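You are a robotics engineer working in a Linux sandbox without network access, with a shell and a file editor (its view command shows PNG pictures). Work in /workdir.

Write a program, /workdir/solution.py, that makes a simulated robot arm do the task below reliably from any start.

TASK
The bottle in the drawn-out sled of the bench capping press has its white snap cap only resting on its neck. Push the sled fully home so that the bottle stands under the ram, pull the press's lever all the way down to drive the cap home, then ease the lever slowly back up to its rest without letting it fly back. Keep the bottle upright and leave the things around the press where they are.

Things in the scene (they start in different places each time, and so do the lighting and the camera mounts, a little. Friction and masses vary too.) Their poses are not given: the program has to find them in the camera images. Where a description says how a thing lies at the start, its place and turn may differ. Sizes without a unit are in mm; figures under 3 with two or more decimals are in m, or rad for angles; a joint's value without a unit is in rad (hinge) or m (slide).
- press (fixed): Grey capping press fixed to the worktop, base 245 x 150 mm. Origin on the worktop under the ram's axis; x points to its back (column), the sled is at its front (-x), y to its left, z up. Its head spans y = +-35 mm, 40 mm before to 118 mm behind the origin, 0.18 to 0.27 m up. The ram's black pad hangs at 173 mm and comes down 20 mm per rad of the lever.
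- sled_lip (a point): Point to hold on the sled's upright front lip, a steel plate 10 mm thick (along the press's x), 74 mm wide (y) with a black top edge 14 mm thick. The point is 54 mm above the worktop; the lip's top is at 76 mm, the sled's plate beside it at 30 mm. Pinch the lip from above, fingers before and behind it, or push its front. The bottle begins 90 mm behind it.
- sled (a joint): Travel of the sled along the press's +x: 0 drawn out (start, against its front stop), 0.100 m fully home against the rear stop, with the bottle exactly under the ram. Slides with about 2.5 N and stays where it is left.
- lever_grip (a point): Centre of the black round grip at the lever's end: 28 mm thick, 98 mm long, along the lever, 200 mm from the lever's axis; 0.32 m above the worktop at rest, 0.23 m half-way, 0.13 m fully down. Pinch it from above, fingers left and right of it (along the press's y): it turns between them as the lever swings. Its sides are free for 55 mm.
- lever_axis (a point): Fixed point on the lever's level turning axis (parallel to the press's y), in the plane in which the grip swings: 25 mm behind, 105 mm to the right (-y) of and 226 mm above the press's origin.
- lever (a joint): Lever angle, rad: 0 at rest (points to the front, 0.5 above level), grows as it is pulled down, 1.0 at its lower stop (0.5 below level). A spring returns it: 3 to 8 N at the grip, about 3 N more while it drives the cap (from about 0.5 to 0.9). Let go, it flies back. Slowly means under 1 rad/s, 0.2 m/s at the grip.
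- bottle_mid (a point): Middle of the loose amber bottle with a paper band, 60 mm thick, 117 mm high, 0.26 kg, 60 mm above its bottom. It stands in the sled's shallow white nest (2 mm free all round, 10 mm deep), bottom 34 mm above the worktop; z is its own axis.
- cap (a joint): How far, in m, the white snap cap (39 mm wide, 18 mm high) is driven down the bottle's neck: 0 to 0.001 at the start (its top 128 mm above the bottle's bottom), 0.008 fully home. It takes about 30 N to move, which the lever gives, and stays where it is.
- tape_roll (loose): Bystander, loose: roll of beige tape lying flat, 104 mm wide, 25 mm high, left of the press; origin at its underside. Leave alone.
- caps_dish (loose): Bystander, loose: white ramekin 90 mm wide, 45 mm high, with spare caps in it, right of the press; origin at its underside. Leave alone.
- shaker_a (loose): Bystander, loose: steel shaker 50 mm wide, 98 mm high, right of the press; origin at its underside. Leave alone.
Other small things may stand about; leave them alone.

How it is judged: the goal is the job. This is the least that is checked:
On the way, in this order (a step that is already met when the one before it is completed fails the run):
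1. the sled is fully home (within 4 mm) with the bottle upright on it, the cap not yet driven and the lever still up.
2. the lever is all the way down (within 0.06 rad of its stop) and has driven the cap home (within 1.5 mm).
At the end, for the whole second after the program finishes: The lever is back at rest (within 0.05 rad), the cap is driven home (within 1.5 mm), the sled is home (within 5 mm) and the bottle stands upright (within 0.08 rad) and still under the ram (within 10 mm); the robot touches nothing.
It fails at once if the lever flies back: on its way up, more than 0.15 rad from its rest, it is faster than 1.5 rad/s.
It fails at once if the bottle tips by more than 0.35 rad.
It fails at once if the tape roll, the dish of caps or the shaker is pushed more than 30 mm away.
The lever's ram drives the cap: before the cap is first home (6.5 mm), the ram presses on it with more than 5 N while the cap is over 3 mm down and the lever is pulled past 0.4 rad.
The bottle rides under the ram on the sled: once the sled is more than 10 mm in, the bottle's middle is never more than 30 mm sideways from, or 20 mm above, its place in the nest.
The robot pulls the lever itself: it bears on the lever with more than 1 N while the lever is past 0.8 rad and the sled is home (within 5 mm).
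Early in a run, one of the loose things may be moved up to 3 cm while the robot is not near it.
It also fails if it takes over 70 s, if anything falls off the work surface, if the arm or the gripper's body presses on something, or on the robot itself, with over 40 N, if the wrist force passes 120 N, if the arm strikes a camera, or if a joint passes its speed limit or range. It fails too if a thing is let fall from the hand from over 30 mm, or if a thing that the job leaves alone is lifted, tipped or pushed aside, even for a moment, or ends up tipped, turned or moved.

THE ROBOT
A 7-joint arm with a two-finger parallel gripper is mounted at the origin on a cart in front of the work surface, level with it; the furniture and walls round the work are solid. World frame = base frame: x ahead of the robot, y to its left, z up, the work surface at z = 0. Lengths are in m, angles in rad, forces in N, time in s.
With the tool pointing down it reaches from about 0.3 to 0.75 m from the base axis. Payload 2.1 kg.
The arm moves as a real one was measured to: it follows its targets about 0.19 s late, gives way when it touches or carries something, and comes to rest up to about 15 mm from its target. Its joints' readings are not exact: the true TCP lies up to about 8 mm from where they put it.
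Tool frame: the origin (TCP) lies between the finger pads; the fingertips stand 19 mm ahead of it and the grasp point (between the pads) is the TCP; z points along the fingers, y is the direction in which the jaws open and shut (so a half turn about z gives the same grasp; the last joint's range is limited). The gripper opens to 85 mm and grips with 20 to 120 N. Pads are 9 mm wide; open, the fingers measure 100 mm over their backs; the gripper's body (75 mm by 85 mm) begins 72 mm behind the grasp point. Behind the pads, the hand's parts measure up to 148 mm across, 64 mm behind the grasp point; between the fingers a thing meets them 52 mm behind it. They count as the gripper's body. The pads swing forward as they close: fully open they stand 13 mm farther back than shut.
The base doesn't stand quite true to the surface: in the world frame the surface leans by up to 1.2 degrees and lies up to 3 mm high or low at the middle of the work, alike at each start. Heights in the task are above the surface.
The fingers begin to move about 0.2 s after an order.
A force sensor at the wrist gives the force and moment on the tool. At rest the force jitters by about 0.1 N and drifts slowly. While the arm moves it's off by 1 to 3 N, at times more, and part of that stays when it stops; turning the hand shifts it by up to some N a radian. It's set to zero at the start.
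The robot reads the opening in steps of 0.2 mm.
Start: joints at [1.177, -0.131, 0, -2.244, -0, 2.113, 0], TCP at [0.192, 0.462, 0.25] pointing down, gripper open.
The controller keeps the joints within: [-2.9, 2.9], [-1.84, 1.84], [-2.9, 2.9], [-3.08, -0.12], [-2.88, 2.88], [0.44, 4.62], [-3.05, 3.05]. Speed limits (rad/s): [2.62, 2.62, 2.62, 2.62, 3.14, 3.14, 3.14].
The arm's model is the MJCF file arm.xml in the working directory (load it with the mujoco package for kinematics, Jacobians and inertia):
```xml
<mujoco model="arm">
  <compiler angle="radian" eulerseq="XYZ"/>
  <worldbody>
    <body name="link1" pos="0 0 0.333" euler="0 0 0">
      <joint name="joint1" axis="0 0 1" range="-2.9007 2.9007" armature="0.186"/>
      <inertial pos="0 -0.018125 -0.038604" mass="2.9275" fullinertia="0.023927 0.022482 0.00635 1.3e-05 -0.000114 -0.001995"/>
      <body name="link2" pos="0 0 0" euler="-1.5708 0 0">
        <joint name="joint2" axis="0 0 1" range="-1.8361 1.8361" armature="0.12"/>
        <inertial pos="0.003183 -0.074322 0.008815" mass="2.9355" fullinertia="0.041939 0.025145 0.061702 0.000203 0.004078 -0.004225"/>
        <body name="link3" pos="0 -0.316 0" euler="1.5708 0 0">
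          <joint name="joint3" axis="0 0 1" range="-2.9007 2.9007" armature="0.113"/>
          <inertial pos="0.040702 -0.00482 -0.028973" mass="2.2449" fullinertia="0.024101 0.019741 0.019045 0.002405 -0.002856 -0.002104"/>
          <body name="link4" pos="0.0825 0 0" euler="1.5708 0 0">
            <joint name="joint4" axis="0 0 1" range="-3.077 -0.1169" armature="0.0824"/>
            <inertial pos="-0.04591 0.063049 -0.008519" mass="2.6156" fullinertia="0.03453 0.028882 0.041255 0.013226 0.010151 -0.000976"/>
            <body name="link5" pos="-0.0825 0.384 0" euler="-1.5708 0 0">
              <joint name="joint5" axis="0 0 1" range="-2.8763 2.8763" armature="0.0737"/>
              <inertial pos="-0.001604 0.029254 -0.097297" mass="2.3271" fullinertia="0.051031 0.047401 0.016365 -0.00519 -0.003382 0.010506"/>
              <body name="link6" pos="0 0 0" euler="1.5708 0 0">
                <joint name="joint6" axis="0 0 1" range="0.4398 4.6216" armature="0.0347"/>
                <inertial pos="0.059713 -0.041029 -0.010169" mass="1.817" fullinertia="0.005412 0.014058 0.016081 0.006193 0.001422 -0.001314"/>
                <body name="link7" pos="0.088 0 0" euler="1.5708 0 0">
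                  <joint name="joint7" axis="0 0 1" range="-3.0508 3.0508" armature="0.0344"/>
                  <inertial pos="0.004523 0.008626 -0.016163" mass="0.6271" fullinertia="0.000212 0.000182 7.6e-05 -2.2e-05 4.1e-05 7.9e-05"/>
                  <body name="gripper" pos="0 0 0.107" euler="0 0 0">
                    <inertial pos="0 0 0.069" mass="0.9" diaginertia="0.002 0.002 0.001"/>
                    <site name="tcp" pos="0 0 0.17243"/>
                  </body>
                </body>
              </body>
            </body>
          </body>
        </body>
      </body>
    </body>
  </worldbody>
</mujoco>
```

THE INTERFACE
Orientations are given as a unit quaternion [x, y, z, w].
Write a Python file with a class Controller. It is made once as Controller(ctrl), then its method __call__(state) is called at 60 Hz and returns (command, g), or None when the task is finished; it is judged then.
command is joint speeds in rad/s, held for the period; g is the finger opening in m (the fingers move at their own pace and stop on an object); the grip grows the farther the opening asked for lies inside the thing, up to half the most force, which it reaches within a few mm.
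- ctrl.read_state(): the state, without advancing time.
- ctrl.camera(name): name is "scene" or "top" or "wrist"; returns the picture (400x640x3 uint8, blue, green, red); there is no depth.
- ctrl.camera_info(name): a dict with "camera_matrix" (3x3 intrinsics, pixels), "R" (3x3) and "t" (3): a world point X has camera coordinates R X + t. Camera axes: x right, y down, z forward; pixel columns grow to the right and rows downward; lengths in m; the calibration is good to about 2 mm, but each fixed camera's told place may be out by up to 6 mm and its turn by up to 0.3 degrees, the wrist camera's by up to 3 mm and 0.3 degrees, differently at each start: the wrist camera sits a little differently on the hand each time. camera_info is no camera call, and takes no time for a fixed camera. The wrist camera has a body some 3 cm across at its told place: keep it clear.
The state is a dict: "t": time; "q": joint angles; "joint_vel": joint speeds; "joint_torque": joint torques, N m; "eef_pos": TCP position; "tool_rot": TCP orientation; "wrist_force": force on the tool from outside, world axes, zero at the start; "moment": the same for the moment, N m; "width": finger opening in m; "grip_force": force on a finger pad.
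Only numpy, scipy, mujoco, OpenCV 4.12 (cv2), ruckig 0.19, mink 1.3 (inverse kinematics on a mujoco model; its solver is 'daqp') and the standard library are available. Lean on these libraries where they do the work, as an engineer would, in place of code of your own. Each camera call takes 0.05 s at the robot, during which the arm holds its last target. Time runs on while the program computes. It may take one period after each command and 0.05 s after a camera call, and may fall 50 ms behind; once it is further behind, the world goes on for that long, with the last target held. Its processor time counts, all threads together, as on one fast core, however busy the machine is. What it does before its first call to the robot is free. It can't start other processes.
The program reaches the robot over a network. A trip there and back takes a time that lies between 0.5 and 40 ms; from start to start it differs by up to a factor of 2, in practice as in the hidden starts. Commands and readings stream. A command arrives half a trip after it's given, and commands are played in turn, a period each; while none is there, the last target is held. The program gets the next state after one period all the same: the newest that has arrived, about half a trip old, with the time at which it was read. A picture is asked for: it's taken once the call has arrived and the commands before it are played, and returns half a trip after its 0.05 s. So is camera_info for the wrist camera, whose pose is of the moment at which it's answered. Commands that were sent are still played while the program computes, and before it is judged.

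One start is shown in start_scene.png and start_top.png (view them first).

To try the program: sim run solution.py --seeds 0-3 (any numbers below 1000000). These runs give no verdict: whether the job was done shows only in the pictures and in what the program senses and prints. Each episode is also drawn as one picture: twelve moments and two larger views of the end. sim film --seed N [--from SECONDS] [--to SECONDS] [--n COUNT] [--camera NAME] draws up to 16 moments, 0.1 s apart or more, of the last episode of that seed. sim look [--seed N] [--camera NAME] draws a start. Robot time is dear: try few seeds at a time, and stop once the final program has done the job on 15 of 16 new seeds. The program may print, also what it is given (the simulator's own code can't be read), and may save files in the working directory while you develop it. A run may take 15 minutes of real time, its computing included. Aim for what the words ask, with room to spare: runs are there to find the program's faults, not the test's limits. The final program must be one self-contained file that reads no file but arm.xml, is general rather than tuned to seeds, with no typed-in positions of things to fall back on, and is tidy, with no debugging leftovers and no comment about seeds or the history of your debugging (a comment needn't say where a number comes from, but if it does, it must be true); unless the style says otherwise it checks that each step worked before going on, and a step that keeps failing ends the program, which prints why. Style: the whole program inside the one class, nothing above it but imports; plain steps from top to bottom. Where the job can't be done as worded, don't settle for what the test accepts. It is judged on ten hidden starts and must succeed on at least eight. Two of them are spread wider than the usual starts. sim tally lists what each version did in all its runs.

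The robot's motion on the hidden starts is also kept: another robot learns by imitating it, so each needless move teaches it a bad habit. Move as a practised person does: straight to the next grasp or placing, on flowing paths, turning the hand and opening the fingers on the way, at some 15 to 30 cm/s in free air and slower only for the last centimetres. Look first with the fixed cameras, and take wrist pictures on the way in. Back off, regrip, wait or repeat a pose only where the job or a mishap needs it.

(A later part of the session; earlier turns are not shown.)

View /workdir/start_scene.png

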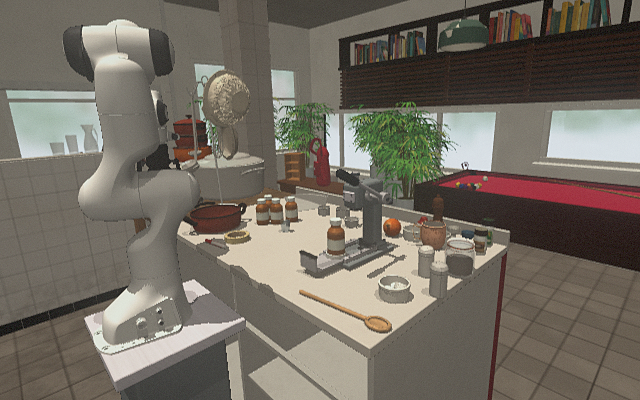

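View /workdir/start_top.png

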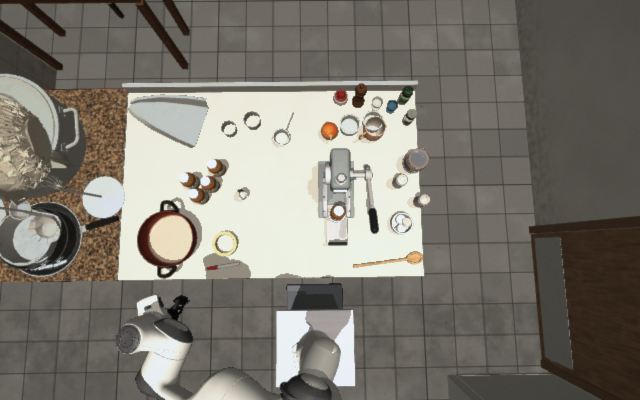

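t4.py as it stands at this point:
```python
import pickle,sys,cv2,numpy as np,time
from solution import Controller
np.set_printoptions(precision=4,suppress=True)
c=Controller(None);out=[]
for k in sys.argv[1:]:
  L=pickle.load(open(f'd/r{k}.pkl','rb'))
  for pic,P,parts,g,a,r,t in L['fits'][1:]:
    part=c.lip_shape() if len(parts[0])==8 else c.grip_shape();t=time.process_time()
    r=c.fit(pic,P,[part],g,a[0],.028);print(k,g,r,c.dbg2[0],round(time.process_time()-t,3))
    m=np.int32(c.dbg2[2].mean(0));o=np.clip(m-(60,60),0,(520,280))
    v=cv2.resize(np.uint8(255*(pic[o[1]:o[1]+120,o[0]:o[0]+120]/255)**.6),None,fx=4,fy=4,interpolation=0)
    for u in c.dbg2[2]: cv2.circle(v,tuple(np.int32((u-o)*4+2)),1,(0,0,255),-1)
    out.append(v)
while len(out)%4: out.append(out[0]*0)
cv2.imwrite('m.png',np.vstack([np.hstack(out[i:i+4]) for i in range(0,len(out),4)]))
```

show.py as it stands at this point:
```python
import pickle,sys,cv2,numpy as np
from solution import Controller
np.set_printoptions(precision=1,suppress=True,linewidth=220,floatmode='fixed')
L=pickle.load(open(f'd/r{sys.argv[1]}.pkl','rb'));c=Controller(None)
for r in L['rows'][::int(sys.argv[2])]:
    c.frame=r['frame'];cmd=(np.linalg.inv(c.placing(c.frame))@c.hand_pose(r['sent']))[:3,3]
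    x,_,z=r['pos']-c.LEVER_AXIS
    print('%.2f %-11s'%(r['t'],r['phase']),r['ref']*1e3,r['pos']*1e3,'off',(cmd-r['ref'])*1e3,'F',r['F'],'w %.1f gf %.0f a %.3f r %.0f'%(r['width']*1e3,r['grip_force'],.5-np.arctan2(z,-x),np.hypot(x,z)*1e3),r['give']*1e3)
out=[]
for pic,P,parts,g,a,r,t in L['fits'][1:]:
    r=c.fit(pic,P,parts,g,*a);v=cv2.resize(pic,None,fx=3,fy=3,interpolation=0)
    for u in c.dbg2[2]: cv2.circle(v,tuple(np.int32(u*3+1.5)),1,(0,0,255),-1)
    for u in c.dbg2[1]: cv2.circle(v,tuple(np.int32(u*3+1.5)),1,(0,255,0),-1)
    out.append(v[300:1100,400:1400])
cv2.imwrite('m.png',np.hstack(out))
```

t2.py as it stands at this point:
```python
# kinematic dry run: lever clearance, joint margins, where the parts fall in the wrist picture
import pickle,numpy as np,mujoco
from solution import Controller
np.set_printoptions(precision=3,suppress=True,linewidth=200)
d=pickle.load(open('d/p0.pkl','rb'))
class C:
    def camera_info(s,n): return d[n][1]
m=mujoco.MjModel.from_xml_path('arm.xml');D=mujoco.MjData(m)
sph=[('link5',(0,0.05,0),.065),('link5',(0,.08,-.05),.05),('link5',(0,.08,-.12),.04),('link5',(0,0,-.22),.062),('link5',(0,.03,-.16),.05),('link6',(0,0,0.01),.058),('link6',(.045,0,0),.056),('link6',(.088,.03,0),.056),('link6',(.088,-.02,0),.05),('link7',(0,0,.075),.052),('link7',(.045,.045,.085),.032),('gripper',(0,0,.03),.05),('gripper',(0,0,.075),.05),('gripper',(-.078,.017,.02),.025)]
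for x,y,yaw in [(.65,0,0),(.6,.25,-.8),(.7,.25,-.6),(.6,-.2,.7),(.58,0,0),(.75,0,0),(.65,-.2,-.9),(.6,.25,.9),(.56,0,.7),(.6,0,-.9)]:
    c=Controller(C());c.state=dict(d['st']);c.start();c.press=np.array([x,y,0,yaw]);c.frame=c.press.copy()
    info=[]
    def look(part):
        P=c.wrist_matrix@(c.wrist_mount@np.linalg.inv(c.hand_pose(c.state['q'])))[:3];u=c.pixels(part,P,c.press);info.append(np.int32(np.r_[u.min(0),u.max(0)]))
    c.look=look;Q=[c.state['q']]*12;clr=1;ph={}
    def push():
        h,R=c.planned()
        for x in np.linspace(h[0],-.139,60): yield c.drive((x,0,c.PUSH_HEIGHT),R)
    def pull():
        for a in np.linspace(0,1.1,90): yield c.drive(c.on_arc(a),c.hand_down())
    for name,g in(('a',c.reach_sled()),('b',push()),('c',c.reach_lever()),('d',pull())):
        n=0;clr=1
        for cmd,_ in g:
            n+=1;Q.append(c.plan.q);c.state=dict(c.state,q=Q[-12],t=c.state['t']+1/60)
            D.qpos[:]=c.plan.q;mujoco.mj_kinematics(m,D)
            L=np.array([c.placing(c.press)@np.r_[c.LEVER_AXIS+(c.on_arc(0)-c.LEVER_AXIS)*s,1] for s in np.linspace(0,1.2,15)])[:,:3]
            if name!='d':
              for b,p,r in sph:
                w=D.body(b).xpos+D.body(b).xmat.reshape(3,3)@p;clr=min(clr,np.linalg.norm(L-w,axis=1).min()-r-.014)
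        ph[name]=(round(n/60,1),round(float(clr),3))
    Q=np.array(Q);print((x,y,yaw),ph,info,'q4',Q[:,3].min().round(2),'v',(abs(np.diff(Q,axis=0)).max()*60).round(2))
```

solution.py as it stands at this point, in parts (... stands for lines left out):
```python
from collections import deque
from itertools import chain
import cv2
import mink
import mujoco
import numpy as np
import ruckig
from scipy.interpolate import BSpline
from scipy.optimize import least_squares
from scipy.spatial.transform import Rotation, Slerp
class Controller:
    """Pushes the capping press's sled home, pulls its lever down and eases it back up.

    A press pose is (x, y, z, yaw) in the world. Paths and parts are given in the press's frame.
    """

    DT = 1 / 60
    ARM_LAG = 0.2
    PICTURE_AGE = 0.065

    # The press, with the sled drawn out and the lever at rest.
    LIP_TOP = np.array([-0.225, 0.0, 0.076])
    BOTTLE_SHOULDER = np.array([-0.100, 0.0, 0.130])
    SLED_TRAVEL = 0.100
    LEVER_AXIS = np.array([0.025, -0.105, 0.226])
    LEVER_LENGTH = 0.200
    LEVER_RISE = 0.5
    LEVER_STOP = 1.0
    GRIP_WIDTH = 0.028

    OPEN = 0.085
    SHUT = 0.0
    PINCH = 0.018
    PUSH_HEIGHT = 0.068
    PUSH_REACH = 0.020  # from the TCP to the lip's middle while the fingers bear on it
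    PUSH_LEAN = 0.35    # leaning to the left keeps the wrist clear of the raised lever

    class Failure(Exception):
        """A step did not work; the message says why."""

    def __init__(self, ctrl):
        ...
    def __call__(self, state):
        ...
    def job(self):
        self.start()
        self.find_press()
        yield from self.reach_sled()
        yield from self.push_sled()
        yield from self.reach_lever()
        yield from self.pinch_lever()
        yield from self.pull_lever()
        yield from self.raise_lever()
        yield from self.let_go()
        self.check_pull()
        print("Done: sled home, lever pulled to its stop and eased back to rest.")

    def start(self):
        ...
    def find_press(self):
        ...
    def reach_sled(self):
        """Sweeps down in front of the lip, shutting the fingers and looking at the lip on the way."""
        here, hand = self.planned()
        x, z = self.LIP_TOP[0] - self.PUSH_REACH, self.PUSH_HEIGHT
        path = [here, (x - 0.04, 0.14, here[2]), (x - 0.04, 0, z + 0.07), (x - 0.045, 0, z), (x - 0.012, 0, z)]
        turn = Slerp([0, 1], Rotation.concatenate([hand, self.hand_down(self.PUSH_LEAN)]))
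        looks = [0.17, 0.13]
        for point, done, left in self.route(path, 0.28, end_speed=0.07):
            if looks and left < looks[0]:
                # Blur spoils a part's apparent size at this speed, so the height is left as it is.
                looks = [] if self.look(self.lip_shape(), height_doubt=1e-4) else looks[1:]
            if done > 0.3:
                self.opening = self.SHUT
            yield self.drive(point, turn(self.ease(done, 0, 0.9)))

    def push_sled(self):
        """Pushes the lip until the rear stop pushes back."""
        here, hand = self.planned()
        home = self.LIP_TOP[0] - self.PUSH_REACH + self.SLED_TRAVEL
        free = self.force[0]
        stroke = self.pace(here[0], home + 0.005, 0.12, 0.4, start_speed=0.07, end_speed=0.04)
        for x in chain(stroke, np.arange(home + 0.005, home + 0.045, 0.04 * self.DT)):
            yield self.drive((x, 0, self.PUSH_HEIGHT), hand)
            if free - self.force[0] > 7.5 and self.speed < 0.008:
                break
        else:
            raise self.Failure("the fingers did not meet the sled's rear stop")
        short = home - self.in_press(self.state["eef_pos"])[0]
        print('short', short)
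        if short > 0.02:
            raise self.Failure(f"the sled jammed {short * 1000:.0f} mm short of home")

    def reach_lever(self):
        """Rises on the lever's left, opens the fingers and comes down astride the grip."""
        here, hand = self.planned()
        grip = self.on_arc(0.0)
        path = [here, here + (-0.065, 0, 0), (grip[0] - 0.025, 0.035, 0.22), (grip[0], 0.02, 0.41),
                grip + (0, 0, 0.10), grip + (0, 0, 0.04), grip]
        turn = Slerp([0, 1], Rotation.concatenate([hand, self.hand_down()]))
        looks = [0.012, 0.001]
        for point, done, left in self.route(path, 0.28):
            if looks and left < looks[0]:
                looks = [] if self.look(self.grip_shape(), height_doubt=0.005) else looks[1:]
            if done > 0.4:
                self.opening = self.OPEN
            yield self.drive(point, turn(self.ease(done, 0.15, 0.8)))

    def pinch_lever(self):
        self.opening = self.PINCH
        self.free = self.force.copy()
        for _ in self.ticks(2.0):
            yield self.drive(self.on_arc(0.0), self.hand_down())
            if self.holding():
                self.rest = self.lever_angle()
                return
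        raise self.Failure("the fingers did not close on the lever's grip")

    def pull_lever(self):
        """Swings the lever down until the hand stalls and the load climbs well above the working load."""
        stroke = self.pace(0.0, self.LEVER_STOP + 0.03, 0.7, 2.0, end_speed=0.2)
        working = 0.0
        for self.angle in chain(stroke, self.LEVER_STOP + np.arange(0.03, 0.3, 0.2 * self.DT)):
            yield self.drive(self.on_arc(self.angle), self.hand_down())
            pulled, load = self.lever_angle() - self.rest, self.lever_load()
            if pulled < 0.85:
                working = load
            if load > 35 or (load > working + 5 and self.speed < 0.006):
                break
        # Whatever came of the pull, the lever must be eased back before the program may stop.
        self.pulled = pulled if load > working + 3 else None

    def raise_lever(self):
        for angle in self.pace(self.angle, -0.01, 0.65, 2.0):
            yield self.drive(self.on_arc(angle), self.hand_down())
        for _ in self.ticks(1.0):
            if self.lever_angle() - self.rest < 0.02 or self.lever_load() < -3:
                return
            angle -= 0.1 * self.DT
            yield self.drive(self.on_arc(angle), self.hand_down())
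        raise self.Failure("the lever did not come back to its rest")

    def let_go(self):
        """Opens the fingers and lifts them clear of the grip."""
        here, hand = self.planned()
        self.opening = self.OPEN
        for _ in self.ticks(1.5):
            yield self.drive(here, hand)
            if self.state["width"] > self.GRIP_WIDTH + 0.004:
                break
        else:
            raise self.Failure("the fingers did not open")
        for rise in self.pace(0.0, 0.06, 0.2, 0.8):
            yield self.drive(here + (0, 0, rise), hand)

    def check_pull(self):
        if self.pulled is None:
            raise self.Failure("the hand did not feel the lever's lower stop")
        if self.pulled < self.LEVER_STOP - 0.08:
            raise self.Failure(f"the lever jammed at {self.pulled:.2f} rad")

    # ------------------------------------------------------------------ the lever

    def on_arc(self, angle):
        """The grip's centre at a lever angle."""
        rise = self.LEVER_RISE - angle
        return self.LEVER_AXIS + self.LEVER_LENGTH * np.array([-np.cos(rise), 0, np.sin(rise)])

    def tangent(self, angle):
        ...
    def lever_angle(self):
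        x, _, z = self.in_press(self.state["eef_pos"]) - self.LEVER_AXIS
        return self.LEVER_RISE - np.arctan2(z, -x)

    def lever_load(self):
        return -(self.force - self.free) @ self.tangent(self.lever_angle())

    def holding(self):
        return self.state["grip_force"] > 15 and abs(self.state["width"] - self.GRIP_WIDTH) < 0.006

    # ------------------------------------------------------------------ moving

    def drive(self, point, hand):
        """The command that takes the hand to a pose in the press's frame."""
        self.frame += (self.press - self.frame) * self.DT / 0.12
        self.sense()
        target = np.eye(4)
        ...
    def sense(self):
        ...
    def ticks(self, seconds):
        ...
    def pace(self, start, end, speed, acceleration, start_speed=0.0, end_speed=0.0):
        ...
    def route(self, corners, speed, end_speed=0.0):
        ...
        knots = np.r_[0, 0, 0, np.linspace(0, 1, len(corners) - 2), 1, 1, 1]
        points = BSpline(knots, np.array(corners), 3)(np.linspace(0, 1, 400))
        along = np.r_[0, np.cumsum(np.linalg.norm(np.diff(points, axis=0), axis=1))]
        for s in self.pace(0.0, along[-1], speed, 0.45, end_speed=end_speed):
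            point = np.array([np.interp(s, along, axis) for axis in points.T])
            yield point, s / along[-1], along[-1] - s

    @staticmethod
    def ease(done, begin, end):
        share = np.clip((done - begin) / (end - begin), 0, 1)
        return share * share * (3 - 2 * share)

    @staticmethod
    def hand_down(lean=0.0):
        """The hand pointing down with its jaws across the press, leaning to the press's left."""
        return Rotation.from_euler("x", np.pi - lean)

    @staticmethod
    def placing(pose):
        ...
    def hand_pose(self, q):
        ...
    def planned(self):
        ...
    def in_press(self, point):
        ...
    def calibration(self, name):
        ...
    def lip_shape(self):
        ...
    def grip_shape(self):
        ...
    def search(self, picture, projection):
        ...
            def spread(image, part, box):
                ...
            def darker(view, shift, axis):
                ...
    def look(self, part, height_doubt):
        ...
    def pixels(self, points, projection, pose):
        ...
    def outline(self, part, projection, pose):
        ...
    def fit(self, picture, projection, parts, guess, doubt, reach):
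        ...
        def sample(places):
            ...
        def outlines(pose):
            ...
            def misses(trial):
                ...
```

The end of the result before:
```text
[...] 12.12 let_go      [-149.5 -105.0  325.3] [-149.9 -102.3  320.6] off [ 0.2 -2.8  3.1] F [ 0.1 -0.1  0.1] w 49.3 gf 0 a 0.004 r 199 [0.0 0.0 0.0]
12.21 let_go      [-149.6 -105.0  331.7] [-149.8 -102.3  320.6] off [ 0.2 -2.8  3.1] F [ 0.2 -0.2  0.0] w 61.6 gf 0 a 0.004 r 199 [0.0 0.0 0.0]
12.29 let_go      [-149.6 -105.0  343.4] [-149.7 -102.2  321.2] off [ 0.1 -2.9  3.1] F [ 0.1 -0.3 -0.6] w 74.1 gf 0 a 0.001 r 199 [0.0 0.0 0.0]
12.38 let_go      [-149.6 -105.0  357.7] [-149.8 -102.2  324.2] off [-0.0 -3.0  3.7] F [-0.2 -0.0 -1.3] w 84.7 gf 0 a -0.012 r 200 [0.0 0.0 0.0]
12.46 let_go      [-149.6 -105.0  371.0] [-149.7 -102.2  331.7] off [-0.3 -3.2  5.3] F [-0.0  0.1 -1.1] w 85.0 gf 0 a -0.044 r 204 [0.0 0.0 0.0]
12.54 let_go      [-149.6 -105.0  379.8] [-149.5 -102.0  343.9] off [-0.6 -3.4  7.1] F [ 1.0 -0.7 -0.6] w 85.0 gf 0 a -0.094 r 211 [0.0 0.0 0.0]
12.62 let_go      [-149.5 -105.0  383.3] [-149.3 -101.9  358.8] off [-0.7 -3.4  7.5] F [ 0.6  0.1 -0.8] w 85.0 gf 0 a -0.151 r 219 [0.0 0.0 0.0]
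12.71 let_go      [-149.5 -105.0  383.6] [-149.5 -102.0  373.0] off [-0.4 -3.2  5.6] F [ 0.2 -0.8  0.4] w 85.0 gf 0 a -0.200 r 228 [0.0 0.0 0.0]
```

```bash
cd /workdir; python - <<'E'
s=open('solution.py').read()
def rep(a,b):
    global s
    assert a in s,a
    s=s.replace(a,b)
def between(a,b,new):
    global s
    i=s.index(a);j=s.index(b,i) if b else len(s);s=s[:i]+new+s[j:]
rep('''        path = [here, (x - 0.04, 0.14, here[2]), (x - 0.04, 0, z + 0.07), (x - 0.045, 0, z), (x - 0.012, 0, z)]
''','''        beside = np.array([x - 0.03, 0.12, here[2] - 0.02])
        path = [here, self.clear_of_base((here + beside) / 2), beside,
                (x - 0.035, 0, z + 0.07), (x - 0.04, 0, z), (x - 0.01, 0, z)]
''')
between('''            if free - self.force[0] > 7.5''','    def reach_lever','''            load, short = free - self.force[0], home - self.in_press(self.state["eef_pos"])[0]
            if load > 7.5 and self.speed < 0.008 and short < 0.015:
                return
            if load > 25:
                raise self.Failure(f"the sled jammed {short * 1000:.0f} mm short of home")
        raise self.Failure("the fingers did not meet the sled's rear stop")

''')
rep('looks = [0.012, 0.001]','looks = [0.006, 0.0005]')
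rep('PICTURE_AGE = 0.065','PICTURE_AGE = 0.06')
between('    def pinch_lever','    def raise_lever','''    def pinch_lever(self):
        """Shuts the fingers on the grip; after a miss, lifts the hand, looks again and regrips."""
        for attempt in range(3):
            if attempt:
                yield from self.let_go()
                self.look(self.grip_shape(), height_doubt=0.005)
                for rise in self.pace(self.CLEARANCE, 0.0, 0.15, 0.5):
                    yield self.drive(self.on_arc(0.0) + (0, 0, rise), self.hand_down())
            self.opening = self.PINCH
            self.free = self.force.copy()
            for _ in self.ticks(1.5):
                yield self.drive(self.on_arc(0.0), self.hand_down())
                if self.state["grip_force"] > 20 and abs(self.state["width"] - self.GRIP_WIDTH) < 0.006:
                    self.rest = self.lever_angle()
                    return
        raise self.Failure("the fingers did not close on the lever's grip")

    def pull_lever(self):
        """Swings the lever down until the hand stalls and the load climbs well above the working load.

        Returns what went wrong, if anything: the lever must be eased back before the program may stop.
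        """
        stroke = self.pace(0.0, self.LEVER_STOP + 0.03, 0.7, 2.0, end_speed=0.2)
        working = 0.0
        for self.angle in chain(stroke, self.LEVER_STOP + np.arange(0.03, 0.3, 0.2 * self.DT)):
            yield self.drive(self.on_arc(self.angle), self.hand_down())
            pulled, load = self.lever_angle() - self.rest, self.lever_load()
            if pulled < 0.85:
                working = load
            if load > 35 or (load > working + 7 and self.speed < 0.008):
                return f"the lever jammed at {pulled:.2f} rad" if pulled < self.LEVER_STOP - 0.06 else None
        return "the hand did not feel the lever's lower stop"

''')
rep('''        yield from self.pull_lever()
''','''        fault = yield from self.pull_lever()
''')
rep('''        self.check_pull()
''','''        if fault:
            raise self.Failure(fault)
''')
between('    def check_pull','    # ------------------------------------------------------------------ the lever','')
between('    def holding','    # ------------------------------------------------------------------ moving','')
rep('self.pace(0.0, 0.06, 0.2, 0.8)','self.pace(0.0, self.CLEARANCE, 0.2, 0.8)')
rep("    PUSH_HEIGHT =","    CLEARANCE = 0.06    # the lift that frees the open fingers from the grip\n    PUSH_HEIGHT =")
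rep('''    def raise_lever(self):
''','''    def raise_lever(self):
        """Eases the lever back up until it lies at its rest."""
''')
rep('''    @staticmethod
    def ease''','''    def clear_of_base(self, point):
        """The point, moved away from the robot's base if the arm would be cramped there."""
        world = self.placing(self.press) @ np.r_[point, 1]
        world[:2] *= max(1.0, 0.42 / np.linalg.norm(world[:2]))
        return self.in_press(world[:3])

    @staticmethod
    def ease''')
open('solution.py','w').write(s)
w=open('wrap.txt').read()
w=w.replace("print('log',k,'pulled',getattr(s,'pulled',0),'rest',getattr(s,'rest',0))","s.summary(k)")
w+='''    def summary(s,k):
        R=s.log['rows'];ph=lambda *n:[r for r in R if r['phase'] in n];ang=lambda r:.5-np.arctan2(r['pos'][2]-.226,.025-r['pos'][0])
        np.set_printoptions(precision=1,suppress=True)
        print('log',k)
        try:
            p=ph('push_sled')[-1];print('push end',p['pos']*1e3,'F',p['F'],'zmin %.0f'%(min(r['pos'][2] for r in R)*1e3),'Fmax approach %.1f'%max(np.linalg.norm(r['F']) for r in ph('reach_sled')+ph('reach_lever')[55:]))
            L=ph('pull_lever','raise_lever');a=np.array([ang(r) for r in L]);t=np.array([r['t'] for r in L]);v=(a[4:]-a[:-4])/(t[4:]-t[:-4])
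            print('held',L[8]['pos']*1e3,'pulled %.3f'%(a.max()-s.rest),'up %.2f down %.2f rad/s'%(-v.min(),v.max()),'release %.3f'%(ang(ph('let_go')[10])-s.rest),'w %.1f'%(1e3*min(r['width'] for r in L)))
        except IndexError: pass
'''
open('wrap.txt','w').write(w)
E
sed -i 's/def look(part):/def look(part,height_doubt):/; s/(.6,0,-.9)\]/(.6,0,-.9),(.6,-.25,1.),(.76,-.2,-1.)]/' t2.py; python t2.py | sed 's/, dtype=int32//g; s/array//g'; cat solution.py wrap.txt > dev.py; sim run dev.py --seeds 14; sim run dev.py --seeds 100-102
```

```text
(0.65, 0, 0) {'a': (2.8, 0.104), 'b': (1.0, 0.079), 'c': (2.7, 0.022), 'd': (1.5, 1.0)} [([217, 203, 279, 237]), ([245, 219, 311, 251]), ([321, 178, 371, 292]), ([322, 184, 378, 307])] q4 -2.75 v 0.76
(0.6, 0.25, -0.8) {'a': (2.2, 0.061), 'b': (1.0, 0.047), 'c': (2.7, 0.022), 'd': (1.5, 1.0)} [([251, 199, 303, 257]), ([253, 196, 316, 246]), ([321, 178, 371, 292]), ([322, 184, 378, 307])] q4 -2.35 v 1.8
(0.7, 0.25, -0.6) {'a': (2.4, 0.071), 'b': (1.0, 0.049), 'c': (2.7, 0.022), 'd': (1.5, 1.0)} [([242, 219, 300, 269]), ([253, 214, 318, 256]), ([321, 178, 371, 292]), ([322, 184, 378, 307])] q4 -2.24 v 1.8
(0.6, -0.2, 0.7) {'a': (4.1, 0.104), 'b': (1.0, 0.085), 'c': (2.7, 0.022), 'd': (1.5, 1.0)} [([236, 184, 300, 205]), ([259, 212, 327, 235]), ([321, 178, 371, 292]), ([322, 184, 378, 307])] q4 -2.88 v 1.69
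(0.58, 0, 0) {'a': (2.7, 0.104), 'b': (1.0, 0.074), 'c': (2.7, 0.022), 'd': (1.5, 1.0)} [([214, 191, 277, 227]), ([246, 216, 313, 248]), ([321, 178, 371, 292]), ([322, 184, 378, 307])] q4 -2.96 v 0.9
(0.75, 0, 0) {'a': (2.9, 0.104), 'b': (1.0, 0.085), 'c': (2.7, 0.022), 'd': (1.5, 1.0)} [([220, 217, 281, 249]), ([250, 227, 316, 257]), ([321, 178, 371, 292]), ([322, 184, 378, 307])] q4 -2.44 v 0.76
(0.65, -0.2, -0.9) {'a': (3.1, 0.085), 'b': (1.0, 0.055), 'c': (2.7, 0.022), 'd': (1.5, 1.0)} [([239, 242, 299, 281]), ([259, 237, 325, 271]), ([321, 178, 371, 292]), ([322, 184, 378, 307])] q4 -2.4 v 0.92
(0.6, 0.25, 0.9) {'a': (2.7, 0.104), 'b': (1.0, 0.085), 'c': (2.7, 0.022), 'd': (1.5, 1.0)} [([225, 195, 289, 218]), ([253, 218, 321, 242]), ([321, 178, 371, 292]), ([322, 184, 378, 307])] q4 -2.85 v 1.18
(0.56, 0, 0.7) {'a': (3.4, 0.104), 'b': (1.0, 0.085), 'c': (2.7, 0.022), 'd': (1.5, 1.0)} [([235, 181, 299, 203]), ([258, 210, 326, 234]), ([321, 178, 371, 292]), ([322, 184, 378, 307])] q4 -3.02 v 1.8
(0.6, 0, -0.9) {'a': (2.5, 0.068), 'b': (1.0, 0.048), 'c': (2.7, 0.022), 'd': (1.5, 1.0)} [([229, 211, 286, 261]), ([250, 214, 315, 257]), ([321, 178, 371, 292]), ([322, 184, 378, 307])] q4 -2.62 v 1.36
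(0.6, -0.25, 1.0) {'a': (4.5, 0.104), 'b': (1.0, 0.085), 'c': (2.7, 0.022), 'd': (1.5, 1.0)} [([243, 175, 308, 194]), ([262, 205, 330, 227]), ([320, 178, 369, 293]), ([325, 184, 382, 306])] q4 -2.8 v 1.8
(0.76, -0.2, -1.0) {'a': (3.4, 0.083), 'b': (1.0, 0.054), 'c': (2.7, 0.022), 'd': (1.5, 1.0)} [([261, 263, 322, 299]), ([271, 248, 336, 279]), ([321, 178, 371, 292]), ([322, 184, 378, 307])] q4 -2.27 v 1.33
seed 14: ran (15.68 s, 0.13 s of it while the program computed)
  peaks (forces smoothed over 0.04 s; joint_speed as a share of its limit): {'wrist_N': 36.65, 'joint_speed': 0.45}
  printed:
    fit t=0.00 [ 0.6204 -0.0929  0.      0.4712] -> [ 0.6229 -0.0958 -0.      0.4346] m 0.87 cpu 0.027
    fit t=2.81 [ 0.6229 -0.0958 -0.      0.4346] -> [ 0.6346 -0.0983  0.      0.4497] m 0.82 cpu 0.024
    fit t=7.64 [ 0.6346 -0.0983  0.      0.4497] -> [ 0.6266 -0.1041  0.0002  0.449 ] m 0.87 cpu 0.059
    Done: sled home, lever pulled to its stop and eased back to rest.
    log 620_407
    push end [-145.7   -1.6   69. ] F [-7.9 -1.   3. ] zmin 62 Fmax approach 3.4
    held [-150.6 -105.3  320.8] pulled 0.998 up 0.83 down 0.80 rad/s release -0.003 w 25.4
seed 14 drawn, picture: /workdir/pics/film_11_14.png
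1 run
seed 100: ran (14.29 s, 0.1 s of it while the program computed)
  peaks (forces smoothed over 0.04 s; joint_speed as a share of its limit): {'wrist_N': 23.6, 'joint_speed': 0.27}
  printed:
    fit t=0.00 [ 0.6804 -0.0358  0.     -0.4189] -> [ 0.6823 -0.0321 -0.     -0.3821] m 0.96 cpu 0.024
    fit t=2.01 [ 0.6823 -0.0321 -0.     -0.3821] -> [ 0.6988 -0.0256 -0.     -0.3815] m 0.80 cpu 0.016
    fit t=6.80 [ 0.6988 -0.0256 -0.     -0.3815] -> [ 0.692  -0.0297 -0.0023 -0.3802] m 0.88 cpu 0.027
    Done: sled home, lever pulled to its stop and eased back to rest.
    log 680_464
    push end [-146.4   -1.4   68.2] F [-9.3  0.2  4.1] zmin 67 Fmax approach 3.9
    held [-150.  -104.1  319.6] pulled 0.983 up 0.87 down 0.83 rad/s release -0.001 w 25.7
seed 101: ran (14.53 s, 0.25 s of it while the program computed)
  peaks (forces smoothed over 0.04 s; joint_speed as a share of its limit): {'wrist_N': 23.06, 'joint_speed': 0.31}
  printed:
    fit t=0.00 [0.6884 0.0012 0.     0.1047] -> [ 0.687   0.0009 -0.      0.0922] m 0.86 cpu 0.016
    fit t=2.20 [ 0.687   0.0009 -0.      0.0922] -> [ 0.7005  0.0065 -0.      0.0958] m 0.83 cpu 0.028
    fit t=6.93 [ 0.7005  0.0065 -0.      0.0958] -> [ 0.6922 -0.0036  0.0002  0.0961] m 0.95 cpu 0.057
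    Done: sled home, lever pulled to its stop and eased back to rest.
    log 688_501
    push end [-147.9   -1.3   68.1] F [-7.4  0.7  3.7] zmin 66 Fmax approach 3.9
    held [-150.1 -104.1  319.6] pulled 0.985 up 0.88 down 0.81 rad/s release -0.000 w 25.6
seed 102: ran (14.57 s, 0.1 s of it while the program computed)
  peaks (forces smoothed over 0.04 s; joint_speed as a share of its limit): {'wrist_N': 23.04, 'joint_speed': 0.32}
  printed:
    fit t=0.00 [ 0.6926 -0.041   0.     -0.576 ] -> [ 0.6905 -0.043  -0.     -0.5908] m 0.95 cpu 0.020
    fit t=2.04 [ 0.6905 -0.043  -0.     -0.5908] -> [ 0.696  -0.0443 -0.     -0.5884] m 0.95 cpu 0.022
    fit t=7.05 [ 0.696  -0.0443 -0.     -0.5884] -> [ 0.6892 -0.0518 -0.0021 -0.5897] m 0.98 cpu 0.044
    Done: sled home, lever pulled to its stop and eased back to rest.
    log 692_458
    push end [-140.    -2.8   67.6] F [-8.7 -1.5  2.3] zmin 66 Fmax approach 3.5
    held [-149.  -104.   319.9] pulled 0.992 up 0.87 down 0.81 rad/s release -0.000 w 25.7
seed 100 drawn, picture: /workdir/pics/film_14_100.png
seed 101 drawn, picture: /workdir/pics/film_14_101.png
seed 102 drawn, picture: /workdir/pics/film_14_102.png
3 run
```

```bash
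cd /workdir; python t4.py 620_407 680_464 688_501 692_458 >/dev/null; cp m.png m2.png; python show.py 620_407 6 | sed -n '25,85p' | cut -c1-125
```

View /workdir/m2.png

View /workdir/pics/film_11_14.png

```text
2.59 reach_sled  [-251.2  136.1  208.3] [-228.1  188.6  218.7] off [-2.1 -1.1  0.7] F [0.9 0.9 0.8] w 0.0 gf 0 a 0.529 r 253 
2.69 reach_sled  [-260.4  110.8  200.5] [-239.4  163.4  214.5] off [-2.0 -1.2  0.3] F [0.5 0.0 0.4] w 0.0 gf 0 a 0.543 r 265 
2.79 reach_sled  [-268.2   85.9  190.5] [-250.6  138.5  209.9] off [-1.4 -1.5 -0.9] F [ 0.1 -0.2  0.5] w 0.0 gf 0 a 0.558 r 2
2.94 reach_sled  [-274.3   61.9  177.5] [-273.7  114.1  200.7] off [-0.0 -2.6 -4.5] F [-0.6 -0.0 -0.2] w 0.0 gf 0 a 0.585 r 3
3.04 reach_sled  [-278.2   40.0  160.5] [-279.3   94.6  193.0] off [ 0.8 -5.1 -8.3] F [-1.2  0.7 -0.2] w 0.0 gf 0 a 0.608 r 3
3.14 reach_sled  [-280.2   22.2  139.2] [-282.5   72.2  181.9] off [ 3.3 -4.1 -8.0] F [ 0.5  0.2 -0.0] w 0.0 gf 0 a 0.642 r 3
3.24 reach_sled  [-281.5   10.3  116.1] [-286.2   49.5  166.5] off [ 5.1 -6.0 -9.8] F [-0.5  0.3  0.3] w 0.0 gf 0 a 0.689 r 3
3.34 reach_sled  [-280.7    3.7   95.2] [-288.0   28.8  147.5] off [  6.5  -4.4 -11.5] F [ 0.1 -1.0  1.8] w 0.0 gf 0 a 0.746 
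3.44 reach_sled  [-275.8    0.8   78.9] [-287.6   13.1  124.6] off [  6.3  -0.7 -11.8] F [ 0.6 -0.5  0.8] w 0.0 gf 0 a 0.814 
3.54 reach_sled  [-266.5    0.1   70.3] [-285.3    6.0   99.5] off [ 5.1  0.1 -8.1] F [ 0.2 -1.5 -0.5] w 0.0 gf 0 a 0.887 r 3
3.64 reach_sled  [-258.1    0.0   68.1] [-280.2    5.9   77.6] off [ 4.6 -2.9 -2.1] F [-0.6  0.4 -1.9] w 0.0 gf 0 a 0.953 r 3
3.74 push_sled   [-251.4    0.0   68.0] [-272.6    6.2   64.9] off [ 5.7 -5.3  3.3] F [-0.0  0.1 -1.8] w 0.0 gf 0 a 0.996 r 3
3.84 push_sled   [-242.7    0.0   68.0] [-262.7    3.3   62.7] off [ 5.7 -4.1  5.6] F [ 0.6 -0.1 -1.6] w 0.0 gf 0 a 1.016 r 3
3.94 push_sled   [-231.3    0.0   68.0] [-250.7    0.1   66.8] off [ 1.7 -1.3  3.3] F [ 0.7  0.3 -0.4] w 0.0 gf 0 a 1.024 r 3
4.04 push_sled   [-219.3    0.0   68.0] [-243.9   -0.5   69.6] off [ 0.1  0.5 -0.4] F [-1.8 -1.5 -1.2] w -0.0 gf 2 a 1.027 r 
4.14 push_sled   [-207.3    0.0   68.0] [-239.4   -0.3   69.8] off [ 5.3  0.9 -1.7] F [-4.1 -2.2 -1.2] w -0.0 gf 2 a 1.034 r 
4.24 push_sled   [-195.3    0.0   68.0] [-230.5   -0.3   69.7] off [ 9.9  1.4 -2.1] F [-4.9 -2.0 -0.6] w -0.0 gf 2 a 1.049 r 
4.34 push_sled   [-183.3    0.0   68.0] [-217.1   -0.5   69.5] off [10.6  1.7 -2.0] F [-4.1 -2.4 -1.1] w -0.0 gf 2 a 1.074 r 
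4.44 push_sled   [-171.3    0.0   68.0] [-202.1   -0.7   69.4] off [ 8.3  1.7 -1.8] F [-3.1 -2.0 -1.3] w -0.0 gf 2 a 1.104 r 
4.54 push_sled   [-159.3    0.0   68.0] [-188.2   -1.0   69.3] off [ 5.9  1.7 -1.6] F [-3.2 -2.7  0.2] w -0.0 gf 2 a 1.134 r 
4.64 push_sled   [-149.3    0.0   68.0] [-176.2   -1.1   69.3] off [ 5.1  1.7 -1.5] F [-3.2 -2.7 -0.1] w -0.0 gf 2 a 1.162 r 
4.74 push_sled   [-142.9    0.0   68.0] [-165.8   -1.3   69.2] off [ 5.9  1.8 -1.4] F [-3.0 -2.7  0.1] w -0.0 gf 2 a 1.188 r 
4.84 push_sled   [-140.0    0.0   68.0] [-156.6   -1.4   69.1] off [ 7.0  1.9 -1.3] F [-3.1 -2.4 -0.1] w -0.0 gf 2 a 1.212 r 
4.94 push_sled   [-136.0    0.0   68.0] [-148.8   -1.5   69.0] off [ 6.6  1.9 -1.2] F [-2.8 -2.4  0.1] w -0.0 gf 1 a 1.234 r 
5.04 push_sled   [-132.0    0.0   68.0] [-145.8   -1.6   68.8] off [ 5.9  1.9 -1.0] F [-7.0 -0.2  5.1] w -0.0 gf 4 a 1.244 r 
5.14 push_sled   [-128.0    0.0   68.0] [-145.7   -1.6   68.9] off [ 8.1  1.9 -1.0] F [-7.2 -0.7  3.7] w -0.0 gf 4 a 1.244 r 
5.24 reach_lever [-126.1    0.0   68.0] [-145.6   -1.6   69.0] off [11.7  2.1 -1.1] F [-9.3 -0.3  4.3] w -0.0 gf 5 a 1.244 r 
5.34 reach_lever [-128.0    0.0   68.0] [-145.5   -1.6   69.0] off [15.6  2.1 -1.1] F [-11.6   0.2   4.9] w -0.0 gf 6 a 1.244
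5.44 reach_lever [-134.2    0.1   68.4] [-145.5   -1.6   69.1] off [18.6  1.9 -1.1] F [-13.0   0.3   5.4] w -0.0 gf 6 a 1.244
5.54 reach_lever [-144.6    0.6   70.6] [-145.5   -1.7   69.1] off [18.2  1.5 -0.8] F [-12.3   1.1   5.7] w -0.0 gf 6 a 1.244
5.64 reach_lever [-158.1    2.1   77.3] [-145.8   -1.7   69.0] off [14.3  1.2 -0.3] F [-10.0   1.8   5.8] w -0.0 gf 5 a 1.243
5.74 reach_lever [-170.5    5.2   92.1] [-146.1   -1.7   69.1] off [6.3 1.6 0.8] F [-3.9 -1.1  0.5] w -0.0 gf 1 a 1.242 r 232
5.84 reach_lever [-178.0    9.5  114.5] [-147.7   -0.8   70.8] off [-5.1  2.6  3.0] F [ 0.3 -0.3 -0.9] w -0.0 gf 0 a 1.232 r 
5.94 reach_lever [-180.4   14.3  141.4] [-156.5    0.6   79.6] off [-13.1   4.9   5.6] F [-0.4  0.9 -2.1] w -0.0 gf 0 a 1.179
6.04 reach_lever [-179.6   18.6  169.1] [-167.7    1.8   99.8] off [-14.4   9.4   5.1] F [-0.8 -0.4 -1.3] w -0.0 gf 0 a 1.080
6.14 reach_lever [-177.1   22.1  196.8] [-178.1    4.1  129.3] off [-7.8 12.4  8.2] F [-1.0  0.0 -1.6] w -0.0 gf 0 a 0.944 r 
6.24 reach_lever [-174.0   24.7  224.5] [-181.5   10.1  163.3] off [-1.0 11.9  6.7] F [ 0.8 -0.7 -0.9] w -0.0 gf 0 a 0.795 r 
6.34 reach_lever [-170.7   26.1  252.2] [-178.5   20.5  196.7] off [1.5 6.5 2.4] F [-1.8  1.3 -0.7] w -0.0 gf 0 a 0.643 r 206
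6.44 reach_lever [-167.3   26.1  280.0] [-174.1   28.7  226.6] off [ 1.2 -0.2 -0.8] F [0.2 1.4 1.2] w -0.0 gf 0 a 0.497 r 199
6.54 reach_lever [-163.9   24.2  307.8] [-171.5   30.6  252.8] off [ 1.2 -3.1 -1.0] F [0.7 1.2 0.3] w -0.0 gf 0 a 0.364 r 198
6.64 reach_lever [-160.4   19.8  335.2] [-169.3   28.5  277.6] off [ 1.8 -2.1  1.3] F [ 0.8  0.2 -0.4] w 13.4 gf 0 a 0.240 r 
6.74 reach_lever [-157.0   11.6  361.7] [-167.5   24.8  304.4] off [ 3.1 -0.1  3.0] F [ 0.6  0.9 -0.0] w 28.4 gf 0 a 0.113 r 
6.84 reach_lever [-154.1   -2.4  385.6] [-165.1   20.7  333.3] off [4.2 0.4 2.2] F [-0.1  0.7 -2.1] w 43.4 gf 0 a -0.014 r 21
6.94 reach_lever [-151.9  -23.8  403.2] [-162.2   14.7  362.1] off [ 4.8 -1.4 -0.4] F [-0.4  0.8 -0.7] w 58.4 gf 0 a -0.129 r
7.04 reach_lever [-150.8  -50.4  411.4] [-159.5    3.3  387.4] off [ 4.6 -4.0 -3.2] F [0.0 2.2 0.7] w 73.5 gf 0 a -0.219 r 24
7.14 reach_lever [-150.5  -77.9  408.0] [-157.7  -16.5  405.2] off [ 4.3 -6.2 -4.9] F [0.5 1.4 1.4] w 84.8 gf 0 a -0.276 r 25
7.24 reach_lever [-150.5  -97.1  390.4] [-156.7  -43.9  412.2] off [ 3.9 -6.0 -5.9] F [0.3 0.8 1.8] w 85.0 gf 0 a -0.298 r 26
7.34 reach_lever [-150.5 -103.2  368.6] [-156.0  -73.7  405.5] off [ 4.7 -5.0 -1.7] F [-0.3  0.2  3.4] w 85.0 gf 0 a -0.281 r
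7.44 reach_lever [-150.5 -104.6  350.5] [-156.7  -95.0  385.4] off [ 6.0 -3.8  3.2] F [-0.3 -1.8  1.0] w 85.0 gf 0 a -0.220 r
7.54 reach_lever [-150.5 -105.0  336.8] [-154.4 -107.3  362.4] off [5.1 1.0 5.5] F [-0.7 -1.2 -0.4] w 85.0 gf 0 a -0.150 r 22
7.64 reach_lever [-150.5 -105.0  327.6] [-138.9 -110.9  345.2] off [0.6 6.1 5.3] F [ 0.2  0.3 -0.7] w 85.0 gf 0 a -0.129 r 20
7.80 reach_lever [-150.5 -105.0  322.9] [-135.5 -107.8  329.3] off [-4.2  5.7  2.4] F [ 0.3  0.5 -0.6] w 85.0 gf 0 a -0.072 r
7.90 reach_lever [-150.5 -105.0  321.9] [-138.7 -105.0  324.4] off [-4.8  2.9  1.4] F [0.3 0.7 0.2] w 85.0 gf 0 a -0.041 r 19
8.00 pinch_lever [-150.5 -105.0  321.9] [-144.2 -103.8  321.1] off [-3.6  0.4  1.7] F [ 0.8  0.8 -0.2] w 85.0 gf 0 a -0.012 r
8.10 pinch_lever [-150.5 -105.0  321.9] [-148.8 -105.0  320.0] off [-1.5 -0.0  1.8] F [ 0.1  0.6 -0.2] w 85.0 gf 0 a 0.004 r 
8.20 pinch_lever [-150.5 -105.0  321.9] [-150.8 -106.8  320.2] off [0.3 1.2 1.8] F [ 0.2  0.4 -0.2] w 79.0 gf 0 a 0.008 r 199
8.30 pinch_lever [-150.5 -105.0  321.9] [-150.8 -107.1  320.2] off [0.6 2.0 1.7] F [ 0.1  0.3 -0.1] w 64.1 gf 0 a 0.008 r 199
8.40 pinch_lever [-150.5 -105.0  321.9] [-150.7 -107.1  320.2] off [0.4 2.1 1.6] F [ 0.1  0.4 -0.0] w 49.1 gf 0 a 0.008 r 199
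8.50 pinch_lever [-150.5 -105.0  321.9] [-150.7 -107.1  320.2] off [0.3 2.1 1.6] F [0.0 0.4 0.0] w 34.1 gf 0 a 0.008 r 199 [0
8.60 pull_lever  [-150.6 -105.0  321.7] [-150.6 -105.3  321.0] off [0.2 0.8 1.3] F [ 0.0  0.0 -1.9] w 25.4 gf 62 a 0.004 r 20
8.70 pull_lever  [-151.7 -105.0  319.7] [-150.6 -105.3  320.8] off [0.1 0.4 1.1] F [-0.4  0.1  0.7] w 25.6 gf 63 a 0.005 r 20
```

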